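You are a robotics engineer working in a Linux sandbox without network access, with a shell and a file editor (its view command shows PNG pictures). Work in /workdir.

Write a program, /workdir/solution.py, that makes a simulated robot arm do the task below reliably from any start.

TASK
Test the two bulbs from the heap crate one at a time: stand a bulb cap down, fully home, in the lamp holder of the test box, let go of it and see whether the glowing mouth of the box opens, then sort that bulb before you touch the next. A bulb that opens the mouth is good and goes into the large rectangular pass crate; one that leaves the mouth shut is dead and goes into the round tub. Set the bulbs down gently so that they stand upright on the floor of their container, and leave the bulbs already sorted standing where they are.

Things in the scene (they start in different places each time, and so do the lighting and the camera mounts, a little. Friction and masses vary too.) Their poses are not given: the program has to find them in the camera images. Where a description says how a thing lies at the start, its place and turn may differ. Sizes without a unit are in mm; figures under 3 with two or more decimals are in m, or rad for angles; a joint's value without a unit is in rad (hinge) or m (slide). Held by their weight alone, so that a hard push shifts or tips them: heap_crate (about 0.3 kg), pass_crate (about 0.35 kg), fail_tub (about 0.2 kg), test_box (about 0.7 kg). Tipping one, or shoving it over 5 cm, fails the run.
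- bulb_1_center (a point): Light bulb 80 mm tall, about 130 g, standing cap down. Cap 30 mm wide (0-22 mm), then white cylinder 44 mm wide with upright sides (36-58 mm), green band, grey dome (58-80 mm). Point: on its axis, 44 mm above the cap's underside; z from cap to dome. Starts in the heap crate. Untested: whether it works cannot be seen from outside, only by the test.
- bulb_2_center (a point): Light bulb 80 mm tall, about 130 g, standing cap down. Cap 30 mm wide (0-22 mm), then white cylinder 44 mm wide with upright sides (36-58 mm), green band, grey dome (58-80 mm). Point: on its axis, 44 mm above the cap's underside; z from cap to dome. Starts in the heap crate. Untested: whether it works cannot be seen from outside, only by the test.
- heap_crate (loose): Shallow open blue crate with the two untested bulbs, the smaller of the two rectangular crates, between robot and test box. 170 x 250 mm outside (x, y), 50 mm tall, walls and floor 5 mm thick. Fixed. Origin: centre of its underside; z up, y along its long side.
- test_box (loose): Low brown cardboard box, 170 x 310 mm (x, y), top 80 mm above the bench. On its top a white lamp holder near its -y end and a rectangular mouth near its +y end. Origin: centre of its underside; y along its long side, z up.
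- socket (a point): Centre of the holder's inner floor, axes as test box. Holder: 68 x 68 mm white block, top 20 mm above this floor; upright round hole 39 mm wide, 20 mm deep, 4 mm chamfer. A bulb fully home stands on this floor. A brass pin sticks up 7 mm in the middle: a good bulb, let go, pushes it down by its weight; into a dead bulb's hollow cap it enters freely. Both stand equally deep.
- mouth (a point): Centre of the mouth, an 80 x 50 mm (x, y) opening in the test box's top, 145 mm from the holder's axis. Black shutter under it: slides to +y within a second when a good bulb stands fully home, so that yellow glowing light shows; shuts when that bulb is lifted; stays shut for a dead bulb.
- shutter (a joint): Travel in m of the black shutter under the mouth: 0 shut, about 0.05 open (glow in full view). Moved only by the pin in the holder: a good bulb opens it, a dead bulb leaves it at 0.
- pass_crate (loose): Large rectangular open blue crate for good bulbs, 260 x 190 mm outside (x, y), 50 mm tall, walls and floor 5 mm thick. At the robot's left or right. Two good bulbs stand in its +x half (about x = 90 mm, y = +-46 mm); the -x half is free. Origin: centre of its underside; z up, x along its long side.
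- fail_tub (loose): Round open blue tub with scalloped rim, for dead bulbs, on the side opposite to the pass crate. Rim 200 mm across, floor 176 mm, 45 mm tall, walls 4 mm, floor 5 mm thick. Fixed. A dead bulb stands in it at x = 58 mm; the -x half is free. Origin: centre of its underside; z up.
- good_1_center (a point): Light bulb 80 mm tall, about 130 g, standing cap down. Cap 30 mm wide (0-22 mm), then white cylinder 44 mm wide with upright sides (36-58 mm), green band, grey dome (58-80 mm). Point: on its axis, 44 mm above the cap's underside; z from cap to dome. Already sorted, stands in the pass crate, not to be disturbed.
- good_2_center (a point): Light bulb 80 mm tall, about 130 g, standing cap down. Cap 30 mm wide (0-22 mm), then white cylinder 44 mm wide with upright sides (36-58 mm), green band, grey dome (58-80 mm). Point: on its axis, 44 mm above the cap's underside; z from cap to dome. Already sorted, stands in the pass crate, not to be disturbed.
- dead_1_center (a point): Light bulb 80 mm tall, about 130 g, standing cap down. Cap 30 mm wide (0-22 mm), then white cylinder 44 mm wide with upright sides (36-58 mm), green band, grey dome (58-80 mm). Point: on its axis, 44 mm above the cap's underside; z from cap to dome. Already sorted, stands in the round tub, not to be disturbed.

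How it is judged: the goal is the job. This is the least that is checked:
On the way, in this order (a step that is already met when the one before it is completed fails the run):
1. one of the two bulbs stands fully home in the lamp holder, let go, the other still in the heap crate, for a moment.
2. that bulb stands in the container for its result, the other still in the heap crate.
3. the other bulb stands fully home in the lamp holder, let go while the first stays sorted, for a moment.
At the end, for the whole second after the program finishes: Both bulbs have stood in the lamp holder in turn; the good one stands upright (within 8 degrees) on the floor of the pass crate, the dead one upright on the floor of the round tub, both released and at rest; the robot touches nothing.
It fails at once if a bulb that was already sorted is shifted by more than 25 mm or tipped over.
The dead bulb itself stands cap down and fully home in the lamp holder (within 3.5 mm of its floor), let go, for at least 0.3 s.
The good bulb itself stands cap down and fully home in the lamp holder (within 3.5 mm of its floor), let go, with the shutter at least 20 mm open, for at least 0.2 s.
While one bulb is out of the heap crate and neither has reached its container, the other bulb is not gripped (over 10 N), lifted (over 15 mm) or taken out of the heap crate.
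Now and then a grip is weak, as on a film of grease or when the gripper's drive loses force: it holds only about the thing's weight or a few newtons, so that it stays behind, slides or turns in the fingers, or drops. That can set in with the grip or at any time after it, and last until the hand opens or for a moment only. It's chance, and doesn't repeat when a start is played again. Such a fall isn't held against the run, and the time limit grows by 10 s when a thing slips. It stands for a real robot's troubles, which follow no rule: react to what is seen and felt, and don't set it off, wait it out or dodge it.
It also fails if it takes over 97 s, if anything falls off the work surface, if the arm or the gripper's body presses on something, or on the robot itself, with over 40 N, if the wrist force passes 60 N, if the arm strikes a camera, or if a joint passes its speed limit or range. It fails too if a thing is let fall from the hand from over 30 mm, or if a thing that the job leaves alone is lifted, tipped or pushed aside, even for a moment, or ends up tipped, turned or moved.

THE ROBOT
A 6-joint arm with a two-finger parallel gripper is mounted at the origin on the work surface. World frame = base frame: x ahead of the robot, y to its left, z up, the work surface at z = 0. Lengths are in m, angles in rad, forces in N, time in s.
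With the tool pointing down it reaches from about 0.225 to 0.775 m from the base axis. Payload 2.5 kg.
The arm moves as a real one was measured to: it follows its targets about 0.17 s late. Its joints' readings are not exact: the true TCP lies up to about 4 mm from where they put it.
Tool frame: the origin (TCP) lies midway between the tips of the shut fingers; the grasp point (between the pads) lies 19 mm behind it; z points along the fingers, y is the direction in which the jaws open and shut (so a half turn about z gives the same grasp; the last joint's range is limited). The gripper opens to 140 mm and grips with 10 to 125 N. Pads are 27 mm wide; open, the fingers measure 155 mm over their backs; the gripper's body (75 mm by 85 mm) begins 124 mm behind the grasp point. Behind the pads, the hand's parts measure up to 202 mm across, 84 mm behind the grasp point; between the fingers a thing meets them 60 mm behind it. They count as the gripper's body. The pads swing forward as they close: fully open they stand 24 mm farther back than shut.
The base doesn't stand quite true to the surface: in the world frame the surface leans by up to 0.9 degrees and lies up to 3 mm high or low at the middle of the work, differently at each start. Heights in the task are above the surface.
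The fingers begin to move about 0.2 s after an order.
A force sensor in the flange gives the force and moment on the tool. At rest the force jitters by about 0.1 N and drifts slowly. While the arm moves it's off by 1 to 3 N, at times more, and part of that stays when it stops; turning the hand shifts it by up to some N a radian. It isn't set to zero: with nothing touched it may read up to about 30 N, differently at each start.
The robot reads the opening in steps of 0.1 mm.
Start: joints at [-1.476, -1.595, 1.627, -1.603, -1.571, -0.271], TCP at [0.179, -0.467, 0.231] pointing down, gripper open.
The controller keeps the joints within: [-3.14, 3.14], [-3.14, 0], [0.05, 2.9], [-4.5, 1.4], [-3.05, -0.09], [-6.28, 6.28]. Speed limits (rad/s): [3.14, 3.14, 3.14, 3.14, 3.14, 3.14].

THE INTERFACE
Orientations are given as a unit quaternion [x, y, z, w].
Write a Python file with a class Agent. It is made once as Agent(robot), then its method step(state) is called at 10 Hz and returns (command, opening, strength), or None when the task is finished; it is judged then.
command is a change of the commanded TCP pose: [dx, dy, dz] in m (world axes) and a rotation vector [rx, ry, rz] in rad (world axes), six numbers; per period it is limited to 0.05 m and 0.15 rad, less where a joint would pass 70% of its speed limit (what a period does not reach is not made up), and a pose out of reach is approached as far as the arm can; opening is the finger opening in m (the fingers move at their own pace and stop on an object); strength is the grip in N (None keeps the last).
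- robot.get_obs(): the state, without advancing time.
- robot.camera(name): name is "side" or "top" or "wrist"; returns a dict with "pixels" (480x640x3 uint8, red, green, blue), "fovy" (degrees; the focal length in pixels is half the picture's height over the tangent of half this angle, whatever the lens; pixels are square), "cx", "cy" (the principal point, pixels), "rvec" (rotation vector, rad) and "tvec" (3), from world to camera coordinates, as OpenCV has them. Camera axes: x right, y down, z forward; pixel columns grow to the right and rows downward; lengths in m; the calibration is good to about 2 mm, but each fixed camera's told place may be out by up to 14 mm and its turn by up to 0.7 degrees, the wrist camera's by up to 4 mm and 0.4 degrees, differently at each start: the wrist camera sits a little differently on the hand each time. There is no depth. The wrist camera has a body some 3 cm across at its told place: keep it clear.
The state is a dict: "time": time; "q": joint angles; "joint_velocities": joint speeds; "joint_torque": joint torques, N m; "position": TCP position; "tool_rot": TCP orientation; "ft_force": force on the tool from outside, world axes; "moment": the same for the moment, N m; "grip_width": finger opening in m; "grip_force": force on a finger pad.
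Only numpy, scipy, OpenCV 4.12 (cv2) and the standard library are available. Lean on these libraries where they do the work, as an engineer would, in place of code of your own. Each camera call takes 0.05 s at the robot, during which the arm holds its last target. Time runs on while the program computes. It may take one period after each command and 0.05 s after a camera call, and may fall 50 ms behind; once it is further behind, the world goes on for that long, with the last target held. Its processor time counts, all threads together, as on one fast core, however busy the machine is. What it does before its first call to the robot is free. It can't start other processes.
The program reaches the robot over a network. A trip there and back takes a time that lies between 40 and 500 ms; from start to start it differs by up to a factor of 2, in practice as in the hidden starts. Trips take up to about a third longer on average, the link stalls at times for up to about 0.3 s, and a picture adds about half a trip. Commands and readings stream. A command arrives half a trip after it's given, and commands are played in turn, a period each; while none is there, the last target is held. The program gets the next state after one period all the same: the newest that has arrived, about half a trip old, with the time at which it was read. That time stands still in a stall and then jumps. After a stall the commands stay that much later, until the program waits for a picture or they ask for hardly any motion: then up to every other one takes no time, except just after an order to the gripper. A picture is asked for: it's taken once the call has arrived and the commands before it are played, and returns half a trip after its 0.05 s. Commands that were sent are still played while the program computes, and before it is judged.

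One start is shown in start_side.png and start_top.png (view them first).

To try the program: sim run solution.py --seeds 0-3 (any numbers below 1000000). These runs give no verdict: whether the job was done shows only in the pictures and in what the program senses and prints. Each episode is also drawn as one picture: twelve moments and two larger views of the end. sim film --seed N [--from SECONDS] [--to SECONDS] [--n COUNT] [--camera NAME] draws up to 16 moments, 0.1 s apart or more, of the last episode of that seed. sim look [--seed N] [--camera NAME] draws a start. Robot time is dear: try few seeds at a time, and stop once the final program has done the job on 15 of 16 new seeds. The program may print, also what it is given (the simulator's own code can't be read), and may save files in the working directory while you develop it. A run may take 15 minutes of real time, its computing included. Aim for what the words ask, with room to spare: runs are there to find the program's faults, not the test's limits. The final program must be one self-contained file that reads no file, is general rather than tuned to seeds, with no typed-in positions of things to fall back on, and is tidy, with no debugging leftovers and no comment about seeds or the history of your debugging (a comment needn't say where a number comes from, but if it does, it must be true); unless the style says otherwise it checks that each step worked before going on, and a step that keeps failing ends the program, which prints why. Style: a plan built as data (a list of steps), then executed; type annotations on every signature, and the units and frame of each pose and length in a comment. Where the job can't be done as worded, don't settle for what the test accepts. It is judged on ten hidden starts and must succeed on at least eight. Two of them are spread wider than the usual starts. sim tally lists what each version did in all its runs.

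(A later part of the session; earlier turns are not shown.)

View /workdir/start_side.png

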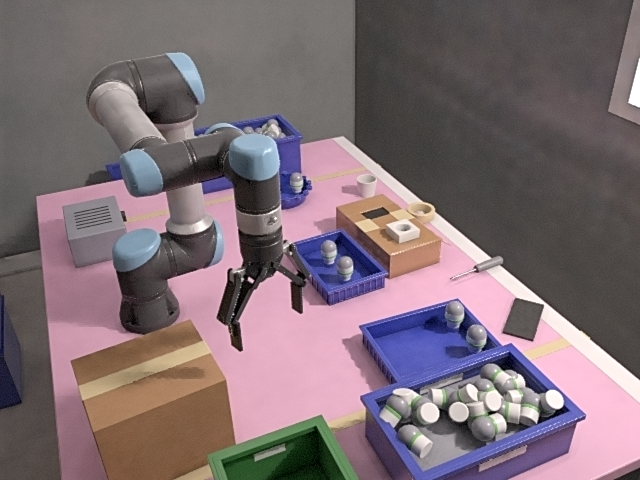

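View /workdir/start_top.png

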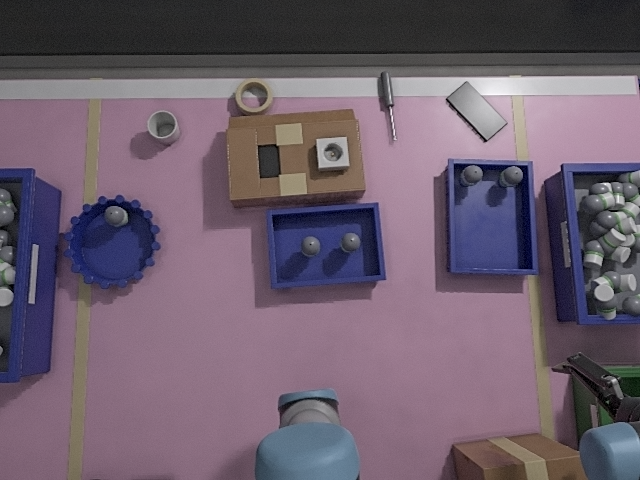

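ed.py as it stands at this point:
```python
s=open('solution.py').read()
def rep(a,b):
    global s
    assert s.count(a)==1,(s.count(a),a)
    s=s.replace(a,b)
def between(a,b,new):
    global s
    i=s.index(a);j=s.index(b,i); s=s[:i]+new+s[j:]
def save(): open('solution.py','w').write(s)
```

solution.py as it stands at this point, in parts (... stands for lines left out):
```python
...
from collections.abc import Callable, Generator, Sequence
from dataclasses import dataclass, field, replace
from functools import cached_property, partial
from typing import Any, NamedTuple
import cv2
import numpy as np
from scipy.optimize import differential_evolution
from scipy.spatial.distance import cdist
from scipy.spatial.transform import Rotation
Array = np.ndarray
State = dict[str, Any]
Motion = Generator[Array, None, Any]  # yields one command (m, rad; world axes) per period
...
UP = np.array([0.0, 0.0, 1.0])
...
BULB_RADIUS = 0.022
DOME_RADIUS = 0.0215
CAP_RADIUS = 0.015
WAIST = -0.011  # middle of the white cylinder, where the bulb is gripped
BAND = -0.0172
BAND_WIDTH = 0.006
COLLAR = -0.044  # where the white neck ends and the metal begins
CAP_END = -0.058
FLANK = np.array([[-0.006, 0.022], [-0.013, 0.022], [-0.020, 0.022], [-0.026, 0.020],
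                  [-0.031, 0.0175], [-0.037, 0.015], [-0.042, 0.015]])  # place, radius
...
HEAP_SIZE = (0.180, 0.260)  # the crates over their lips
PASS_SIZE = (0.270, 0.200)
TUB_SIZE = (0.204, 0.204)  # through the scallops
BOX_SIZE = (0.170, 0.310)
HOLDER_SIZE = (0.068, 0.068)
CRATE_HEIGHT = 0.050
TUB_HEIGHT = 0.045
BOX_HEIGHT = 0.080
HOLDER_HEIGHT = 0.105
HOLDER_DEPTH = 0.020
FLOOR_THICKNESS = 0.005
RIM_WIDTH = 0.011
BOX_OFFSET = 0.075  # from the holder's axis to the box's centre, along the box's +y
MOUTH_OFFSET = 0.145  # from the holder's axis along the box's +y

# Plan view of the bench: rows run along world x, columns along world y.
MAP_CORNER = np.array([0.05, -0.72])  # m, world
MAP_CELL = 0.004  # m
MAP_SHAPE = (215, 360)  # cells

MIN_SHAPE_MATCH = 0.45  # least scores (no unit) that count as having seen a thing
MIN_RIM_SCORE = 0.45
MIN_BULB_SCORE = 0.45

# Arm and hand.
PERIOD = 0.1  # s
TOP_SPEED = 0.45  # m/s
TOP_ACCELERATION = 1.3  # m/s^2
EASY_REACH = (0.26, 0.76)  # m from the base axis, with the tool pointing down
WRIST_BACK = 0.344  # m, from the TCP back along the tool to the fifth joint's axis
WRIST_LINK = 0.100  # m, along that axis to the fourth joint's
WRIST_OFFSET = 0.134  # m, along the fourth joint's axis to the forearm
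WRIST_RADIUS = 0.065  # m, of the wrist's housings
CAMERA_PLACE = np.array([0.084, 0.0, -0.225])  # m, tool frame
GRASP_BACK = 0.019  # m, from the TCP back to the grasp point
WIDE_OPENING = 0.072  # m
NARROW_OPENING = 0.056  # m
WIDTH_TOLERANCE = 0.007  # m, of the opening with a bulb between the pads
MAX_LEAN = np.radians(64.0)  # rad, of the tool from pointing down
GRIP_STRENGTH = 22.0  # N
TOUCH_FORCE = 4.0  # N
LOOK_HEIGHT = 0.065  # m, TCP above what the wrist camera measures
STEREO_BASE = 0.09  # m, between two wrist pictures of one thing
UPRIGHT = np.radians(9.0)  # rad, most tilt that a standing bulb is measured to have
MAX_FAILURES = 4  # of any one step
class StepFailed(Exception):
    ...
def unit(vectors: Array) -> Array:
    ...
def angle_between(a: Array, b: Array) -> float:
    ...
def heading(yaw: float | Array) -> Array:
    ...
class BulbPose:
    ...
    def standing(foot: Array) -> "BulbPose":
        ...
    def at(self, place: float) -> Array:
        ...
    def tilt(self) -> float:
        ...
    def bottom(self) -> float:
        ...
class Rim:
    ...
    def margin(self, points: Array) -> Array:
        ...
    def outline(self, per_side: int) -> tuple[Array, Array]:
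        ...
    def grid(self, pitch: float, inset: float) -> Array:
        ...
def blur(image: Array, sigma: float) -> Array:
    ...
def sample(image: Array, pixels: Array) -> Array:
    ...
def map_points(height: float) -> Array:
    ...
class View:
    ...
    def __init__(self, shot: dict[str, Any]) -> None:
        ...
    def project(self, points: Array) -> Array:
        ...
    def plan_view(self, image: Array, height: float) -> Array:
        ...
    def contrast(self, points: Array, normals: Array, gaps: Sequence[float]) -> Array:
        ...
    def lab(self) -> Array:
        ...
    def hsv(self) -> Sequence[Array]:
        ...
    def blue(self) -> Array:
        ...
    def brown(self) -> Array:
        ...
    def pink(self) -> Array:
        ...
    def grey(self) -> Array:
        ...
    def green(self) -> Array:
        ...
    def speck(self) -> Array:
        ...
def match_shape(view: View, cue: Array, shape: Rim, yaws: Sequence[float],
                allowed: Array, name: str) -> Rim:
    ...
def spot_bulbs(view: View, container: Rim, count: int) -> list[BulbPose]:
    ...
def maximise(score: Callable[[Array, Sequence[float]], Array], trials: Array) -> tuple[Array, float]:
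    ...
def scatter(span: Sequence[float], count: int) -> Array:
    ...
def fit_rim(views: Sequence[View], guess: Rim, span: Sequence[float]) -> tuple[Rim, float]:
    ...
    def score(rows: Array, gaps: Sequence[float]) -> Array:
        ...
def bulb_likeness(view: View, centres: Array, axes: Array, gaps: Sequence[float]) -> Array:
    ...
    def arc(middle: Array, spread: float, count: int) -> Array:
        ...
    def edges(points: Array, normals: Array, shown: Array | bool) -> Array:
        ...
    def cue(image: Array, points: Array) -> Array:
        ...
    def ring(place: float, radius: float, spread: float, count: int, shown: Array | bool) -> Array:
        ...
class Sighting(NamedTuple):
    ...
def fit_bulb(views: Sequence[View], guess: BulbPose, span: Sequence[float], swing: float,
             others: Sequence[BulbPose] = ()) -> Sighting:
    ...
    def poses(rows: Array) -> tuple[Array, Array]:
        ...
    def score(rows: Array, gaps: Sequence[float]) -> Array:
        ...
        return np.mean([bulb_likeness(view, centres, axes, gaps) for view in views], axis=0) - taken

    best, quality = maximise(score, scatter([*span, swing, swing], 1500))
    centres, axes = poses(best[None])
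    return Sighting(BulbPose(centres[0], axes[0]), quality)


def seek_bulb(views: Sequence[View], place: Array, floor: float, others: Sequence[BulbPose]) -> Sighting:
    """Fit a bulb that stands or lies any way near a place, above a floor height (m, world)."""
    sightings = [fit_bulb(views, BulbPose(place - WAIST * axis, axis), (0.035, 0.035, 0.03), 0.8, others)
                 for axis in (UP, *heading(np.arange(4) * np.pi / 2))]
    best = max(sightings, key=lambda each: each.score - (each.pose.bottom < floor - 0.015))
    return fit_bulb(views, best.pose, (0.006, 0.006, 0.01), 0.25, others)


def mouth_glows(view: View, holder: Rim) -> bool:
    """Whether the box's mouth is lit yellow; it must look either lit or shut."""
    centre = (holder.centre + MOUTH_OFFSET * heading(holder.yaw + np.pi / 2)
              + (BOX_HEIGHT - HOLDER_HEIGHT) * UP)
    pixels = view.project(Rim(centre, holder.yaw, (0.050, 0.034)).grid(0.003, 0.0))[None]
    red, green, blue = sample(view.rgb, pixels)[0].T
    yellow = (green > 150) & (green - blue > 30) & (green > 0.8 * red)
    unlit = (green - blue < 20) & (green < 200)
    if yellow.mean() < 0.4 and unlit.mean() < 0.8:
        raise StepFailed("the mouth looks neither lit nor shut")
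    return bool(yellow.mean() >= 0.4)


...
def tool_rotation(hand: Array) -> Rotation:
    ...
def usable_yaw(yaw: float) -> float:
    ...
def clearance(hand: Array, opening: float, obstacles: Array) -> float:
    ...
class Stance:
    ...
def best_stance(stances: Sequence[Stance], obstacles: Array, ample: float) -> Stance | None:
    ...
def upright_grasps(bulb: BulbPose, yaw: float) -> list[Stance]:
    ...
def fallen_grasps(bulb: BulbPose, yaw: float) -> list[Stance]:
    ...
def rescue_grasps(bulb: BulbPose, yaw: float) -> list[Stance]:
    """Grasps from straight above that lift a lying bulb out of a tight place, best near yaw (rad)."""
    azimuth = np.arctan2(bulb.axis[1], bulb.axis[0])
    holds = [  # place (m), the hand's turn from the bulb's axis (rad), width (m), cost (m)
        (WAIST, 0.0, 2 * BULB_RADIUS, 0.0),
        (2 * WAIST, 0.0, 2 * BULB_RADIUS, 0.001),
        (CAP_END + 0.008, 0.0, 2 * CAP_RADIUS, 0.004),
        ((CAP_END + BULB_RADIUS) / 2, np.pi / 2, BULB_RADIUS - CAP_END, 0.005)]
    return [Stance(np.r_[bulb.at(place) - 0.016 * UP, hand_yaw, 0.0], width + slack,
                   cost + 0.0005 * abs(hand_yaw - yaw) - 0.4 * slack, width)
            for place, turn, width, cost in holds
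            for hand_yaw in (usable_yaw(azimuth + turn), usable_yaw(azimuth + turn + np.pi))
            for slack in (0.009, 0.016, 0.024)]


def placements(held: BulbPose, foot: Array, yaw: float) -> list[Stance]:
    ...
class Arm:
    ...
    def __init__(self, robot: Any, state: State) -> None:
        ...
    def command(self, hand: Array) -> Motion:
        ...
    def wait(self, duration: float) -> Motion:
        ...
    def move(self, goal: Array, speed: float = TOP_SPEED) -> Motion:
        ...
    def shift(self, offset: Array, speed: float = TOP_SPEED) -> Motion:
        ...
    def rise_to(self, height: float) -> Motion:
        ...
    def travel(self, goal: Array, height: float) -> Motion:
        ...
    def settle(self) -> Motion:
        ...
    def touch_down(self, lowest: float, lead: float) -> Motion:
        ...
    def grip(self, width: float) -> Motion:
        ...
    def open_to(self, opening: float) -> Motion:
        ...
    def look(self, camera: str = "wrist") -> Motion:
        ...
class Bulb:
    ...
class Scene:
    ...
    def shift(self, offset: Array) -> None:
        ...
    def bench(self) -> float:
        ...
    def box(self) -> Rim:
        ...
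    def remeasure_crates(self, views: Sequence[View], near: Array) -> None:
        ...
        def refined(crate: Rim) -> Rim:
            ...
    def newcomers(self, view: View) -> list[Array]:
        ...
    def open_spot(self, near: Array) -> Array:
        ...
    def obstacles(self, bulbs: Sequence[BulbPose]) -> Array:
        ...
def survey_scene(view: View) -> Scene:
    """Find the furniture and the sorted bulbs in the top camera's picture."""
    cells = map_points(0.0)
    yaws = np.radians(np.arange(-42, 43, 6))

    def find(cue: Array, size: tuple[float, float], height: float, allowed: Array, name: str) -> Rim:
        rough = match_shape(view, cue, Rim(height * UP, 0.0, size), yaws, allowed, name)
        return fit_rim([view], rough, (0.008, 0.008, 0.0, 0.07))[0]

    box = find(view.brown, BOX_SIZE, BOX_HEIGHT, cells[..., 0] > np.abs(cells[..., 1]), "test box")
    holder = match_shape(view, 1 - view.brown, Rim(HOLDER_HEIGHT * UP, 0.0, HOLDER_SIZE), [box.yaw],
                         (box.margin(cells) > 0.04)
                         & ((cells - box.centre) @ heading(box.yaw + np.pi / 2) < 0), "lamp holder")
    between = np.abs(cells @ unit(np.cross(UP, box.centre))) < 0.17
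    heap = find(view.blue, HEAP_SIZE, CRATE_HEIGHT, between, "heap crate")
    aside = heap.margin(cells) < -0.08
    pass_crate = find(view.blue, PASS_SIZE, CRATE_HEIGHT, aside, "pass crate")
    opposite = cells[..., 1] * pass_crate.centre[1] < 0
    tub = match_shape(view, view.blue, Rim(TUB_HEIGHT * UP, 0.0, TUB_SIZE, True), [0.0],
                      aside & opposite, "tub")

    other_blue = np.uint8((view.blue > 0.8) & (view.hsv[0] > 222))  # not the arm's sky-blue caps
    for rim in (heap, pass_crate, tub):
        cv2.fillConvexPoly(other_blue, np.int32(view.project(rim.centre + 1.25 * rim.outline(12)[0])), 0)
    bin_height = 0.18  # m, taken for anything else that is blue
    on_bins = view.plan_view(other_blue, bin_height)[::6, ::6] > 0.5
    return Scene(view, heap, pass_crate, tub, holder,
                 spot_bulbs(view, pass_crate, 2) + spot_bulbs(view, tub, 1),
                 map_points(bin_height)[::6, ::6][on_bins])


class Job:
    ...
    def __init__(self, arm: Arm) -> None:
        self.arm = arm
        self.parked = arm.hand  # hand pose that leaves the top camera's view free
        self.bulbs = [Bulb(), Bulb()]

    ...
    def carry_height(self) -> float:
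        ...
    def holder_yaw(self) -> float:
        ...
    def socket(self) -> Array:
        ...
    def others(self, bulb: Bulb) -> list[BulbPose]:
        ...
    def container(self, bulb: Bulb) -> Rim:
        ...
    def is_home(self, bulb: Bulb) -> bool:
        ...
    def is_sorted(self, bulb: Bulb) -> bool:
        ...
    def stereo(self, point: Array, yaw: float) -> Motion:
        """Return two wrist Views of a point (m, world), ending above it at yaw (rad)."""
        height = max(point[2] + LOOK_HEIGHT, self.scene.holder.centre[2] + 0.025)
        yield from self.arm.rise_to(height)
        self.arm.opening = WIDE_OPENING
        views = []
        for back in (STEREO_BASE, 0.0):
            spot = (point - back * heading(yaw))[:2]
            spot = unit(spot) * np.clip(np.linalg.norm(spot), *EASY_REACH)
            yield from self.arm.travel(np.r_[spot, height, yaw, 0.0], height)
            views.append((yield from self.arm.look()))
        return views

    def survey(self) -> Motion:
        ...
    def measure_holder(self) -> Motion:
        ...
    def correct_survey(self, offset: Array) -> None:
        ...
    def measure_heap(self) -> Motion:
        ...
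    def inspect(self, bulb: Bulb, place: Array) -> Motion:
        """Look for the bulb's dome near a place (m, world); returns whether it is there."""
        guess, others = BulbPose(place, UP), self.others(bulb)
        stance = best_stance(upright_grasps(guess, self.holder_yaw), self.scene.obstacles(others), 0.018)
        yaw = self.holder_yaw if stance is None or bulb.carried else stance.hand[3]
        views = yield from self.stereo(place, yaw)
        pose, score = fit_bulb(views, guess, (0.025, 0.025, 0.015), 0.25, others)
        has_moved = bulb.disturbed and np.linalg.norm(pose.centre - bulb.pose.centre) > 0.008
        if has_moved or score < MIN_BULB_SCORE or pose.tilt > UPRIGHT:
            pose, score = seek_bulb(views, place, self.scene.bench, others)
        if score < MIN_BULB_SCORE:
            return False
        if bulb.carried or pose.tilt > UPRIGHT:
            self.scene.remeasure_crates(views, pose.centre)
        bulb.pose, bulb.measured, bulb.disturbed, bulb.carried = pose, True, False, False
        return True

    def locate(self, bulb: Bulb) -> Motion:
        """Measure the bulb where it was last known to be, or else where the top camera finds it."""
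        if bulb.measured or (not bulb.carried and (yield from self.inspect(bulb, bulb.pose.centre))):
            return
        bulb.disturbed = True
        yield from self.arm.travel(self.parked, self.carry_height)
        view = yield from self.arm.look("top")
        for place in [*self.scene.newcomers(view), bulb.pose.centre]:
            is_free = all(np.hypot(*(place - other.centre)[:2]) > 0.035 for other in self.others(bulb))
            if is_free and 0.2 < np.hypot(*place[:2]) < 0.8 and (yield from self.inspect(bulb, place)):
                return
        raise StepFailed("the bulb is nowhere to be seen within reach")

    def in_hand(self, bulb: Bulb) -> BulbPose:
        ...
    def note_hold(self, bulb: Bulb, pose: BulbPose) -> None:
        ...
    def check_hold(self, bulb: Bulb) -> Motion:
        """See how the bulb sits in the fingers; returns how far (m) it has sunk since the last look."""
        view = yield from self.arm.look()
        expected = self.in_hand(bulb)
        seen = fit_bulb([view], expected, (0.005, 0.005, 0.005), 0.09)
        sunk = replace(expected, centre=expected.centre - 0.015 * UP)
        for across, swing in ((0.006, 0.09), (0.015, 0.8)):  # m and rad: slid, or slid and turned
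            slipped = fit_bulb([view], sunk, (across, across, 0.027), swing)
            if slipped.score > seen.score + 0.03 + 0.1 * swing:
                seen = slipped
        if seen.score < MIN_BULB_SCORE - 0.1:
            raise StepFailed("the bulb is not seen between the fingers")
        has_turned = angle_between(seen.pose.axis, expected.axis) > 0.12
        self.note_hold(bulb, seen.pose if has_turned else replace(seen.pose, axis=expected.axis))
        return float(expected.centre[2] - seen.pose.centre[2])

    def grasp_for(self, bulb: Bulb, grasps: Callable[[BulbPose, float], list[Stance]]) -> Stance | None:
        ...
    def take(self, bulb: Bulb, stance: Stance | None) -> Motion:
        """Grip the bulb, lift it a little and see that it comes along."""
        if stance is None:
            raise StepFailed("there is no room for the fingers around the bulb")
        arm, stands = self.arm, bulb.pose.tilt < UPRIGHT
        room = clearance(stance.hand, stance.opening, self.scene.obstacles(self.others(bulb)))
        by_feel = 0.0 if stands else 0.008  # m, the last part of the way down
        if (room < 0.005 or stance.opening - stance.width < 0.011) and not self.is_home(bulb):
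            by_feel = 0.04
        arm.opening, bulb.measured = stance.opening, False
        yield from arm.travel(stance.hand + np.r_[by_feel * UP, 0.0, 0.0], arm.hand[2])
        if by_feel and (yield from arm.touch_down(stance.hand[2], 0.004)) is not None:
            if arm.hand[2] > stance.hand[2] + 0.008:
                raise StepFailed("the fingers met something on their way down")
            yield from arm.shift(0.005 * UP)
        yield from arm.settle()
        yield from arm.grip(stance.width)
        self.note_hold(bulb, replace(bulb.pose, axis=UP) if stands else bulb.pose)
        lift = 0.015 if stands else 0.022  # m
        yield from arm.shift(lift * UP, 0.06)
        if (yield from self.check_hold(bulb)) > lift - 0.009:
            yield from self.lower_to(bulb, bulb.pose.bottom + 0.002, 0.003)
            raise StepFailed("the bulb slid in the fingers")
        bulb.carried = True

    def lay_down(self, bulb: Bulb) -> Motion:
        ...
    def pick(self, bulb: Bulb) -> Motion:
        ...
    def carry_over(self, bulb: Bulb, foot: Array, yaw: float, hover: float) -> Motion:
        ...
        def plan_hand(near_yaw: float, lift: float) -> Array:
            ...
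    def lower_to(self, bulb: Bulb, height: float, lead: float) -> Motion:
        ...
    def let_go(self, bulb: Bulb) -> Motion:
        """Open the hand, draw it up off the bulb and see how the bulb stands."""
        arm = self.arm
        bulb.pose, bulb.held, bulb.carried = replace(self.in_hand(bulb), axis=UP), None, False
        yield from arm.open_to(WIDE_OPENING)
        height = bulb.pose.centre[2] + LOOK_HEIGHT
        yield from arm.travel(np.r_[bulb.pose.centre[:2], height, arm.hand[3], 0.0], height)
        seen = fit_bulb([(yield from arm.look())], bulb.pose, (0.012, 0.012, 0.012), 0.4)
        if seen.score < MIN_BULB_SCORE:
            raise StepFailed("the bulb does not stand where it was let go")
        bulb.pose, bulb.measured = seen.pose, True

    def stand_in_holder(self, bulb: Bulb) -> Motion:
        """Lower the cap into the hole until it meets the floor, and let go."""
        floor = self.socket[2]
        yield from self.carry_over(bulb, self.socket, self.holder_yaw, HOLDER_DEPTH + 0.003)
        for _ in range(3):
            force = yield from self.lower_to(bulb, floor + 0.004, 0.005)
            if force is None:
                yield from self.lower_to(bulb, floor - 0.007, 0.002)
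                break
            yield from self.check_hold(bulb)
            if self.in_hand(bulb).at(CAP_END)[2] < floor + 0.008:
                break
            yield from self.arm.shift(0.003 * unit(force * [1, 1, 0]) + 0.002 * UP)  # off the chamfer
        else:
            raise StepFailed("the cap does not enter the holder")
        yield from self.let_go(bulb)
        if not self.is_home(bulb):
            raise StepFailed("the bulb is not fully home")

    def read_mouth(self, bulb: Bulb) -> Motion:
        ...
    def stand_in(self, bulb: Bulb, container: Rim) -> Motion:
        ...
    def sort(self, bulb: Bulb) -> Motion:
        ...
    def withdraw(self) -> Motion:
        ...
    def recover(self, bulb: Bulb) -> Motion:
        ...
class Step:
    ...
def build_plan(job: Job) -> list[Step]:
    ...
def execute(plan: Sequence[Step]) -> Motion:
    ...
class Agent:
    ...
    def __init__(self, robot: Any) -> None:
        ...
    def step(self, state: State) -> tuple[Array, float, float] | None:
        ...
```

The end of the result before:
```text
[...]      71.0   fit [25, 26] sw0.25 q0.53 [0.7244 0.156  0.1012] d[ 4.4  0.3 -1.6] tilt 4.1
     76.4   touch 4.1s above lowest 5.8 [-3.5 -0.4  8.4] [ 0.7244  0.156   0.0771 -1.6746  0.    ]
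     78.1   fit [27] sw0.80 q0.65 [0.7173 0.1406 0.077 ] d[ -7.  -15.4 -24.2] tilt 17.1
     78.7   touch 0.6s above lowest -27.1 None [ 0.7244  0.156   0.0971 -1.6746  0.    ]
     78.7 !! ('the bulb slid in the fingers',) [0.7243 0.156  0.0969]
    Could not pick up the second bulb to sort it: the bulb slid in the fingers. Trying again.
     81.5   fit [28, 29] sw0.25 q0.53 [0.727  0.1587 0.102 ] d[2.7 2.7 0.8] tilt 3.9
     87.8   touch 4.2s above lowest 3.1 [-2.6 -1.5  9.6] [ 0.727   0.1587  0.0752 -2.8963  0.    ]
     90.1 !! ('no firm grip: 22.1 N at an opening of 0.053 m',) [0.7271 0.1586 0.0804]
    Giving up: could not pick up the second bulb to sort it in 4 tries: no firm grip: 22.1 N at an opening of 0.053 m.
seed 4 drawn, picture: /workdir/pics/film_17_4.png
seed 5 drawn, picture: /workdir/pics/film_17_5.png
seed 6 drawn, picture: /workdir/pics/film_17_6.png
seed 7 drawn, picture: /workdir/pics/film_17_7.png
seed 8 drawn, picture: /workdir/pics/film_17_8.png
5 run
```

```bash
cd /workdir; python3 - <<'E'
from ed import *
between("def seek_bulb(","def mouth_glows",'''def find_bulb(views: Sequence[View], place: Array, should_stand: bool,
              others: Sequence[BulbPose]) -> BulbPose | None:
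    """The bulb, none of the others, that stands or lies near a place (m, world), if there is one."""
    if should_stand:
        pose, score = fit_bulb(views, BulbPose(place, UP), (0.02, 0.02, 0.012), 0.25, others)
        if score >= SURE_BULB_SCORE and pose.tilt < UPRIGHT:
            return pose
    sightings = [fit_bulb(views, BulbPose(place - WAIST * axis, axis), (0.035, 0.035, 0.035), swing, others)
                 for axis, swing in [(UP, 0.15), (UP, 0.8), *zip(heading(np.arange(4) * np.pi / 2), [0.8] * 4)]]
    rough = max(sightings, key=lambda each: each.score + 0.05 * (each.pose.tilt < UPRIGHT)).pose
    pose, score = fit_bulb(views, rough, (0.006, 0.006, 0.01), 0.15, others)
    return pose if score >= MIN_BULB_SCORE else None


''')
rep("MIN_BULB_SCORE = 0.45\n","MIN_BULB_SCORE = 0.5\nMIN_HELD_SCORE = 0.35\nSURE_BULB_SCORE = 0.66\n")
rep("MIN_BULB_SCORE - 0.1","MIN_HELD_SCORE")
between("        pose, score = fit_bulb(views, guess, (0.025","            return False",'''        pose = find_bulb(views, place, not bulb.disturbed, others)
        if pose is None:
''')
between("        seen = fit_bulb([(yield from arm.look())]","    def stand_in_holder",'''        seen = find_bulb([(yield from arm.look())], bulb.pose.centre, True, self.others(bulb))
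        if seen is None:
            raise StepFailed("the bulb is not where it was let go")
        bulb.pose, bulb.measured = seen, True

''')
rep('''    return [Stance(np.r_[bulb.at(place) - 0.016 * UP, hand_yaw, 0.0], width + slack,
                   cost + 0.0005 * abs(hand_yaw - yaw) - 0.4 * slack, width)''','''    return [Stance(np.r_[bulb.at(place) - depth * UP, hand_yaw, 0.0], width + slack,
                   cost + 0.0005 * abs(hand_yaw - yaw) - 0.4 * slack - 0.8 * depth, width)''')
rep("            for slack in (0.009, 0.016, 0.024)]","            for slack in (0.009, 0.016, 0.024)  # m, of the opening\n            for depth in (0.016, 0.009)]  # m, of the TCP below the bulb's axis")
rep('''        yield from self.arm.travel(self.parked, self.carry_height)
''','''        yield from self.arm.travel(self.parked, self.carry_height)
        yield from self.arm.open_to(self.parked_opening)
''')
rep("        self.bulbs = [Bulb","        self.parked_opening = arm.opening  # m\n        self.bulbs = [Bulb")
between("            is_free = all(","                return\n",'''            if self.is_worth_a_look(bulb, place) and (yield from self.inspect(bulb, place)):
''')
rep("    def locate(",'''    def is_worth_a_look(self, bulb: Bulb, place: Array) -> bool:
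        """Whether a place (m, world) is in reach, near the work and not another bulb's."""
        scene = self.scene
        return bool(0.2 < np.hypot(*place[:2]) < 0.8
                    and max(rim.margin(place) for rim in (scene.heap, scene.pass_crate, scene.tub, scene.box)) > -0.2
                    and all(np.hypot(*(place - other.centre)[:2]) > 0.035 for other in self.others(bulb)))

    def locate(''')
rep('''        yield from self.arm.rise_to(height)
        self.arm.opening = WIDE''','''        if (cdist([point[:2]], self.scene.stock_bins[:, :2]) < STEREO_BASE + 0.03).any():
            height = max(height, STOCK_BIN_HEIGHT + 0.01)
        yield from self.arm.rise_to(height)
        self.arm.opening = WIDE''')
rep("    bin_height = 0.18  # m, taken for anything else that is blue\n","")
import ed; ed.s=ed.s.replace("bin_height","STOCK_BIN_HEIGHT")
rep("HOLDER_DEPTH =","STOCK_BIN_HEIGHT = 0.18  # taken for anything else that is blue\nHOLDER_DEPTH =")
rep("arm.touch_down(stance.hand[2], 0.004)","arm.touch_down(stance.hand[2], 0.005)")
save()
E
cat solution.py dbg.py inj.py > devi.py; sim run devi.py --seeds 3,5,6,8,9,10,11 > o.txt; grep -v -e 'sw0.09' -e 'rim' -e touch -e sw0.80 o.txt
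```

```text
seed 3: ran (69.53 s, 7.39 s of it while the program computed)
  peaks (forces smoothed over 0.04 s; joint_speed as a share of its limit): {'wrist_N': 19.67, 'joint_speed': 0.42}
  printed:
    id 44099
    inject {'n': 0, 'grips': 0, 'was': False, 'left': 0, 'k': np.int64(3), 'at': np.int64(17)}
      6.8   fit [3, 4] sw0.25 q0.80 [ 0.4713 -0.1282  0.062 ] d[ 5.4 -0.4 -8. ] tilt 2.8
     18.1   fit [7] sw0.25 q0.71 [ 0.6944 -0.0513  0.1473] d[ 0.5  0.6 -1.4] tilt 1.5
    The mouth glows: a good bulb.
     29.4   fit [11] sw0.25 q0.79 [ 0.3759 -0.4104  0.0622] d[0.6 0.4 0.9] tilt 3.2
     32.8   fit [12, 13] sw0.25 q0.78 [ 0.4773 -0.0316  0.0627] d[-1.9  0.6  0.7] tilt 2.1
     37.0 INJECT [ 0.5425 -0.0373  0.1821 -1.6565  0.    ]
     37.9 !! ('the bulb slipped out of the fingers',) [ 0.6639 -0.0484  0.1829]
    Could not stand the second bulb in the holder: the bulb slipped out of the fingers. Trying again.
     44.9   fit [16, 17] sw0.15 q1.09 [ 0.5479 -0.0143  0.0224] d[ 0.1  0.  -0.4] tilt 90.6
     44.9 !! ('there is no room for the fingers around the bulb',) [ 0.5621 -0.0272  0.1371]
    Could not pick up the second bulb to test it: there is no room for the fingers around the bulb. Trying again.
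     49.3   fit [18, 19] sw0.15 q1.12 [ 0.5475 -0.0144  0.0215] d[ 0.   0.1 -0.2] tilt 90.5
     53.4 !! ('the fingers met something on their way down',) [ 0.5606 -0.0265  0.0486]
    Could not pick up the second bulb to test it: the fingers met something on their way down. Trying again.
     56.4   fit [20, 21] sw0.15 q1.12 [ 0.5475 -0.0143  0.022 ] d[-0.   0.   0.2] tilt 89.9
     60.6 !! ('the fingers met something on their way down',) [ 0.5604 -0.0263  0.0488]
    Could not pick up the second bulb to test it: the fingers met something on their way down. Trying again.
     63.7   fit [22, 23] sw0.15 q1.12 [ 0.5475 -0.0143  0.0222] d[0.  0.  0.3] tilt 90.0
     68.1 !! ('the fingers met something on their way down',) [ 0.5604 -0.0263  0.0489]
    Giving up: could not pick up the second bulb to test it in 4 tries: the fingers met something on their way down.
seed 5: ran (46.03 s, 6.81 s of it while the program computed)
  peaks (forces smoothed over 0.04 s; joint_speed as a share of its limit): {'wrist_N': 10.9, 'joint_speed': 0.59}
  printed:
    id 93905
    inject {'n': 0, 'grips': 0, 'was': False, 'left': 0, 'k': np.int64(2), 'at': np.int64(20)}
      6.7   fit [3, 4] sw0.25 q0.80 [ 0.4703 -0.097   0.0594] d[-2.8 -6.6 -5.7] tilt 2.2
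     17.6   fit [7] sw0.25 q0.74 [ 0.6813 -0.0492  0.1417] d[ 0.3  1.2 -3.7] tilt 1.3
    The mouth stays shut: a dead bulb.
     22.5 INJECT [ 0.5588  0.231   0.1771 -2.3009 -0.    ]
     23.2 !! ('the bulb slipped out of the fingers',) [0.5155 0.3321 0.1772]
    Could not sort the first bulb: the bulb slipped out of the fingers. Trying again.
     31.2   fit [11, 12] sw0.15 q1.00 [0.5596 0.1384 0.0229] d[-0.   0.1 -0.1] tilt 88.2
     31.2 !! ('there is no room for the fingers around the bulb',) [0.558  0.1203 0.1321]
    Could not pick up the first bulb to sort it: there is no room for the fingers around the bulb. Trying again.
     35.6   fit [13, 14] sw0.15 q1.03 [0.563  0.1381 0.0212] d[0.1 0.  0.1] tilt 90.0
     35.6 !! ('there is no room for the fingers around the bulb',) [0.5587 0.1387 0.132 ]
    Could not pick up the first bulb to sort it: there is no room for the fingers around the bulb. Trying again.
     39.4   fit [15, 16] sw0.15 q1.02 [0.5629 0.1382 0.0212] d[ 0.  -0.  -0.2] tilt 89.9
     39.4 !! ('there is no room for the fingers around the bulb',) [0.5622 0.1384 0.132 ]
    Could not pick up the first bulb to sort it: there is no room for the fingers around the bulb. Trying again.
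     43.1   fit [17, 18] sw0.15 q1.03 [0.563  0.1383 0.021 ] d[0.  0.1 0.4] tilt 89.8
     43.1 !! ('there is no room for the fingers around the bulb',) [0.5625 0.1383 0.132 ]
    Giving up: could not pick up the first bulb to sort it in 4 tries: there is no room for the fingers around the bulb.
seed 6: stopped at 97.01 s: out of time (97.01 s, 6.92 s of it while the program computed)
  peaks (forces smoothed over 0.04 s; joint_speed as a share of its limit): {'wrist_N': 36.62, 'joint_speed': 0.66}
  printed:
    id 70465
    inject {'n': 0, 'grips': 0, 'was': False, 'left': 0, 'k': np.int64(2), 'at': np.int64(17)}
      7.0   fit [3, 4] sw0.25 q0.78 [0.4674 0.1523 0.0698] d[ 1.5  3.4 -1.6] tilt 2.4
     18.3   fit [7] sw0.25 q0.69 [ 0.6904 -0.0701  0.1487] d[ 0.5  1.  -2.3] tilt 2.3
    The mouth glows: a good bulb.
     22.9 INJECT [ 0.6055  0.0977  0.1834 -1.7516  0.    ]
     23.6 !! ('the bulb slipped out of the fingers',) [0.542  0.2265 0.1835]
    Could not sort the first bulb: the bulb slipped out of the fingers. Trying again.
     31.2   fit [11, 12] sw0.15 q0.92 [0.6627 0.2148 0.0272] d[-0.  -0.1 -0. ] tilt 90.9
     47.2   fit [14, 15] sw0.15 q0.96 [0.2896 0.2283 0.0296] d[-0.   0.  -0.3] tilt 90.8
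     53.6 !! ('no firm grip: 2.7 N at an opening of 0.043 m',) [0.2764 0.2177 0.0195]
    Could not pick up the first bulb to sort it: no firm grip: 2.7 N at an opening of 0.043 m. Trying again.
     57.2   fit [16, 17] sw0.15 q0.96 [0.2879 0.2292 0.0296] d[-0.  -0.   0.1] tilt 90.8
     74.5   fit [20] sw0.25 q0.91 [0.4666 0.3781 0.073 ] d[4.3 1.1 2.2] tilt 0.8
     77.6   fit [21, 22] sw0.25 q0.77 [0.4873 0.0499 0.0683] d[ 3.9  1.6 -1.5] tilt 2.1
     88.5   fit [25] sw0.25 q0.69 [ 0.6909 -0.0709  0.1501] d[ 1.   0.2 -1.1] tilt 0.4
    The mouth stays shut: a dead bulb.
seed 8: stopped at 97.01 s: out of time (97.01 s, 7.97 s of it while the program computed)
  peaks (forces smoothed over 0.04 s; joint_speed as a share of its limit): {'wrist_N': 16.52, 'joint_speed': 0.48}
  printed:
    id 1501
    inject {'n': 0, 'grips': 0, 'was': False, 'left': 0, 'k': np.int64(4), 'at': np.int64(13)}
      7.0   fit [3, 4] sw0.25 q0.84 [ 0.4633 -0.0172  0.0672] d[ 1.7  1.1 -1.3] tilt 1.9
     18.4   fit [7] sw0.25 q0.76 [0.6855 0.0062 0.146 ] d[-0.   0.6 -1.2] tilt 1.5
    The mouth stays shut: a dead bulb.
     29.9   fit [11] sw0.25 q0.83 [ 0.5122 -0.3488  0.0693] d[ 0.9 -0.6  4.8] tilt 0.7
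     33.2   fit [12, 13] sw0.25 q0.80 [0.4703 0.0923 0.0645] d[-1.   1.5 -2.7] tilt 2.3
     44.4   fit [16] sw0.25 q0.75 [0.6857 0.0063 0.1455] d[ 0.2  0.7 -1.4] tilt 1.5
    The mouth glows: a good bulb.
     48.4 INJECT [ 0.6475  0.0618  0.1805 -1.6763 -0.    ]
     49.1 !! ('the bulb slipped out of the fingers',) [0.5591 0.1931 0.1808]
    Could not sort the second bulb: the bulb slipped out of the fingers. Trying again.
     57.2   fit [20, 21] sw0.15 q0.99 [0.5977 0.2608 0.0231] d[-0.  -0.   0.1] tilt 90.2
     74.1   fit [23, 24] sw0.15 q0.97 [0.5761 0.3059 0.0228] d[ 0. -0. -0.] tilt 91.0
     74.1 !! ('there is no room for the fingers around the bulb',) [0.5745 0.3053 0.1356]
    Could not pick up the second bulb to sort it: there is no room for the fingers around the bulb. Trying again.
     77.5   fit [25, 26] sw0.15 q0.97 [0.5763 0.3059 0.0235] d[ 0.1 -0.  -0.1] tilt 90.6
     92.5   fit [28, 29] sw0.15 q0.98 [0.5494 0.2921 0.0247] d[ 0.  -0.   0.3] tilt 88.7
seed 9: ran (92.66 s, 7.53 s of it while the program computed)
  peaks (forces smoothed over 0.04 s; joint_speed as a share of its limit): {'wrist_N': 11.1, 'joint_speed': 0.5}
  printed:
    id 55014
    inject {'n': 0, 'grips': 0, 'was': False, 'left': 0, 'k': np.int64(2), 'at': np.int64(16)}
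      6.7   fit [3, 4] sw0.25 q0.71 [0.4339 0.0464 0.0647] d[-1.8 -4.  -2.4] tilt 2.0
     18.5   fit [7] sw0.25 q0.65 [ 0.6844 -0.0492  0.1448] d[0.7 0.3 4.6] tilt 1.2
     18.5   fit [7] sw0.15 q0.65 [ 0.6844 -0.0494  0.1452] d[-0.   0.1 -0.6] tilt 1.1
    The mouth glows: a good bulb.
     23.5 INJECT [ 0.6217  0.1389  0.1792 -1.6462 -0.    ]
     24.2 !! ('the bulb slipped out of the fingers',) [0.5756 0.2821 0.1792]
    Could not sort the first bulb: the bulb slipped out of the fingers. Trying again.
     31.8   fit [11, 12] sw0.15 q0.92 [0.4741 0.2453 0.0222] d[ 0.   0.  -0.1] tilt 88.8
     48.4   fit [14, 15] sw0.15 q0.88 [0.4034 0.241  0.0243] d[ 0.   0.1 -0.1] tilt 89.5
     65.6   fit [18] sw0.25 q0.70 [0.5414 0.3733 0.0617] d[ 1.   3.2 -2.4] tilt 0.9
     68.8   fit [19, 20] sw0.25 q0.69 [ 0.428  -0.0848  0.0653] d[2.  0.8 0.6] tilt 1.9
     79.2   fit [23] sw0.25 q0.66 [ 0.6838 -0.0493  0.1473] d[0.1 0.3 0.3] tilt 1.4
     79.2   fit [23] sw0.15 q0.66 [ 0.6838 -0.0492  0.1472] d[ 0.1 -0.  -0.1] tilt 1.3
    The mouth stays shut: a dead bulb.
     90.3   fit [27] sw0.25 q0.70 [ 0.517  -0.3697  0.0683] d[ 0.   0.8 -0. ] tilt 1.6
    Both bulbs are tested and stand in their containers.
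seed 10: ran (76.59 s, 4.12 s of it while the program computed)
  peaks (forces smoothed over 0.04 s; joint_speed as a share of its limit): {'wrist_N': 21.57, 'joint_speed': 0.49}
  printed:
    id 28315
    inject {'n': 0, 'grips': 0, 'was': False, 'left': 0, 'k': np.int64(3), 'at': np.int64(19)}
      7.1   fit [3, 4] sw0.25 q0.82 [0.4601 0.0903 0.0647] d[-3.2 -0.3 -1.1] tilt 2.4
     18.2   fit [7] sw0.25 q0.74 [ 0.6478 -0.1006  0.1438] d[ 0.5  0.7 -1.4] tilt 0.4
    The mouth stays shut: a dead bulb.
     30.2   fit [11] sw0.25 q0.79 [ 0.4749 -0.3213  0.0632] d[ 0.7 -0.6 -0.1] tilt 0.5
     34.0   fit [12, 13] sw0.25 q0.82 [0.4381 0.0198 0.0643] d[ 1.9 -2.5 -0.3] tilt 2.1
     38.3 INJECT [ 0.5588 -0.0503  0.1783 -1.7138  0.    ]
     39.0 !! ('the bulb slipped out of the fingers',) [ 0.6352 -0.0947  0.1787]
    Could not stand the second bulb in the holder: the bulb slipped out of the fingers. Trying again.
     45.5   fit [16, 17] sw0.15 q1.06 [ 0.3942 -0.1335  0.0212] d[ 0.  -0.  -0.1] tilt 91.8
     62.5   fit [20] sw0.25 q0.74 [ 0.6486 -0.0996  0.1431] d[1.2 1.7 0.9] tilt 0.4
    The mouth glows: a good bulb.
     74.2   fit [24] sw0.25 q0.82 [0.3607 0.4098 0.0673] d[ 0.5  0.5 -2.7] tilt 3.0
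    Both bulbs are tested and stand in their containers.
seed 11: ran (59.86 s, 3.71 s of it while the program computed)
  peaks (forces smoothed over 0.04 s; joint_speed as a share of its limit): {'wrist_N': 25.5, 'joint_speed': 0.42}
  printed:
    id 38085
    inject {'n': 0, 'grips': 0, 'was': False, 'left': 0, 'k': np.int64(1), 'at': np.int64(21)}
      6.8   fit [3, 4] sw0.25 q0.84 [0.5178 0.0523 0.0591] d[ 2.4  4.7 -6.3] tilt 2.0
     11.3 INJECT [ 0.6996 -0.0349  0.1786 -1.5017  0.    ]
     12.0 !! ('the bulb slipped out of the fingers',) [ 0.7088 -0.0393  0.1785]
    Could not stand the first bulb in the holder: the bulb slipped out of the fingers. Trying again.
     18.9   fit [7, 8] sw0.15 q0.71 [ 0.7059 -0.0377  0.1444] d[ 0.   0.  -0.2] tilt 0.6
    The mouth glows: a good bulb.
     31.9   fit [12] sw0.25 q0.85 [0.3576 0.3242 0.0571] d[-0.7  1.1 -2.2] tilt 1.5
     35.1   fit [13, 14] sw0.25 q0.84 [ 0.4595 -0.0513  0.0599] d[-2.3 -3.6  0.8] tilt 1.8
     46.1   fit [17] sw0.25 q0.77 [ 0.7069 -0.0396  0.1441] d[-0.4  0.8 -0.8] tilt 1.0
    The mouth stays shut: a dead bulb.
     57.5   fit [21] sw0.25 q0.86 [ 0.3807 -0.2362  0.0638] d[-0.1 -0.5  1.1] tilt 1.0
    Both bulbs are tested and stand in their containers.
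seed 3 drawn, picture: /workdir/pics/film_24_3.png
seed 5 drawn, picture: /workdir/pics/film_24_5.png
seed 6 drawn, picture: /workdir/pics/film_24_6.png
seed 8 drawn, picture: /workdir/pics/film_24_8.png
seed 9 drawn, picture: /workdir/pics/film_24_9.png
seed 10 drawn, picture: /workdir/pics/film_24_10.png
seed 11 drawn, picture: /workdir/pics/film_24_11.png
7 run
```

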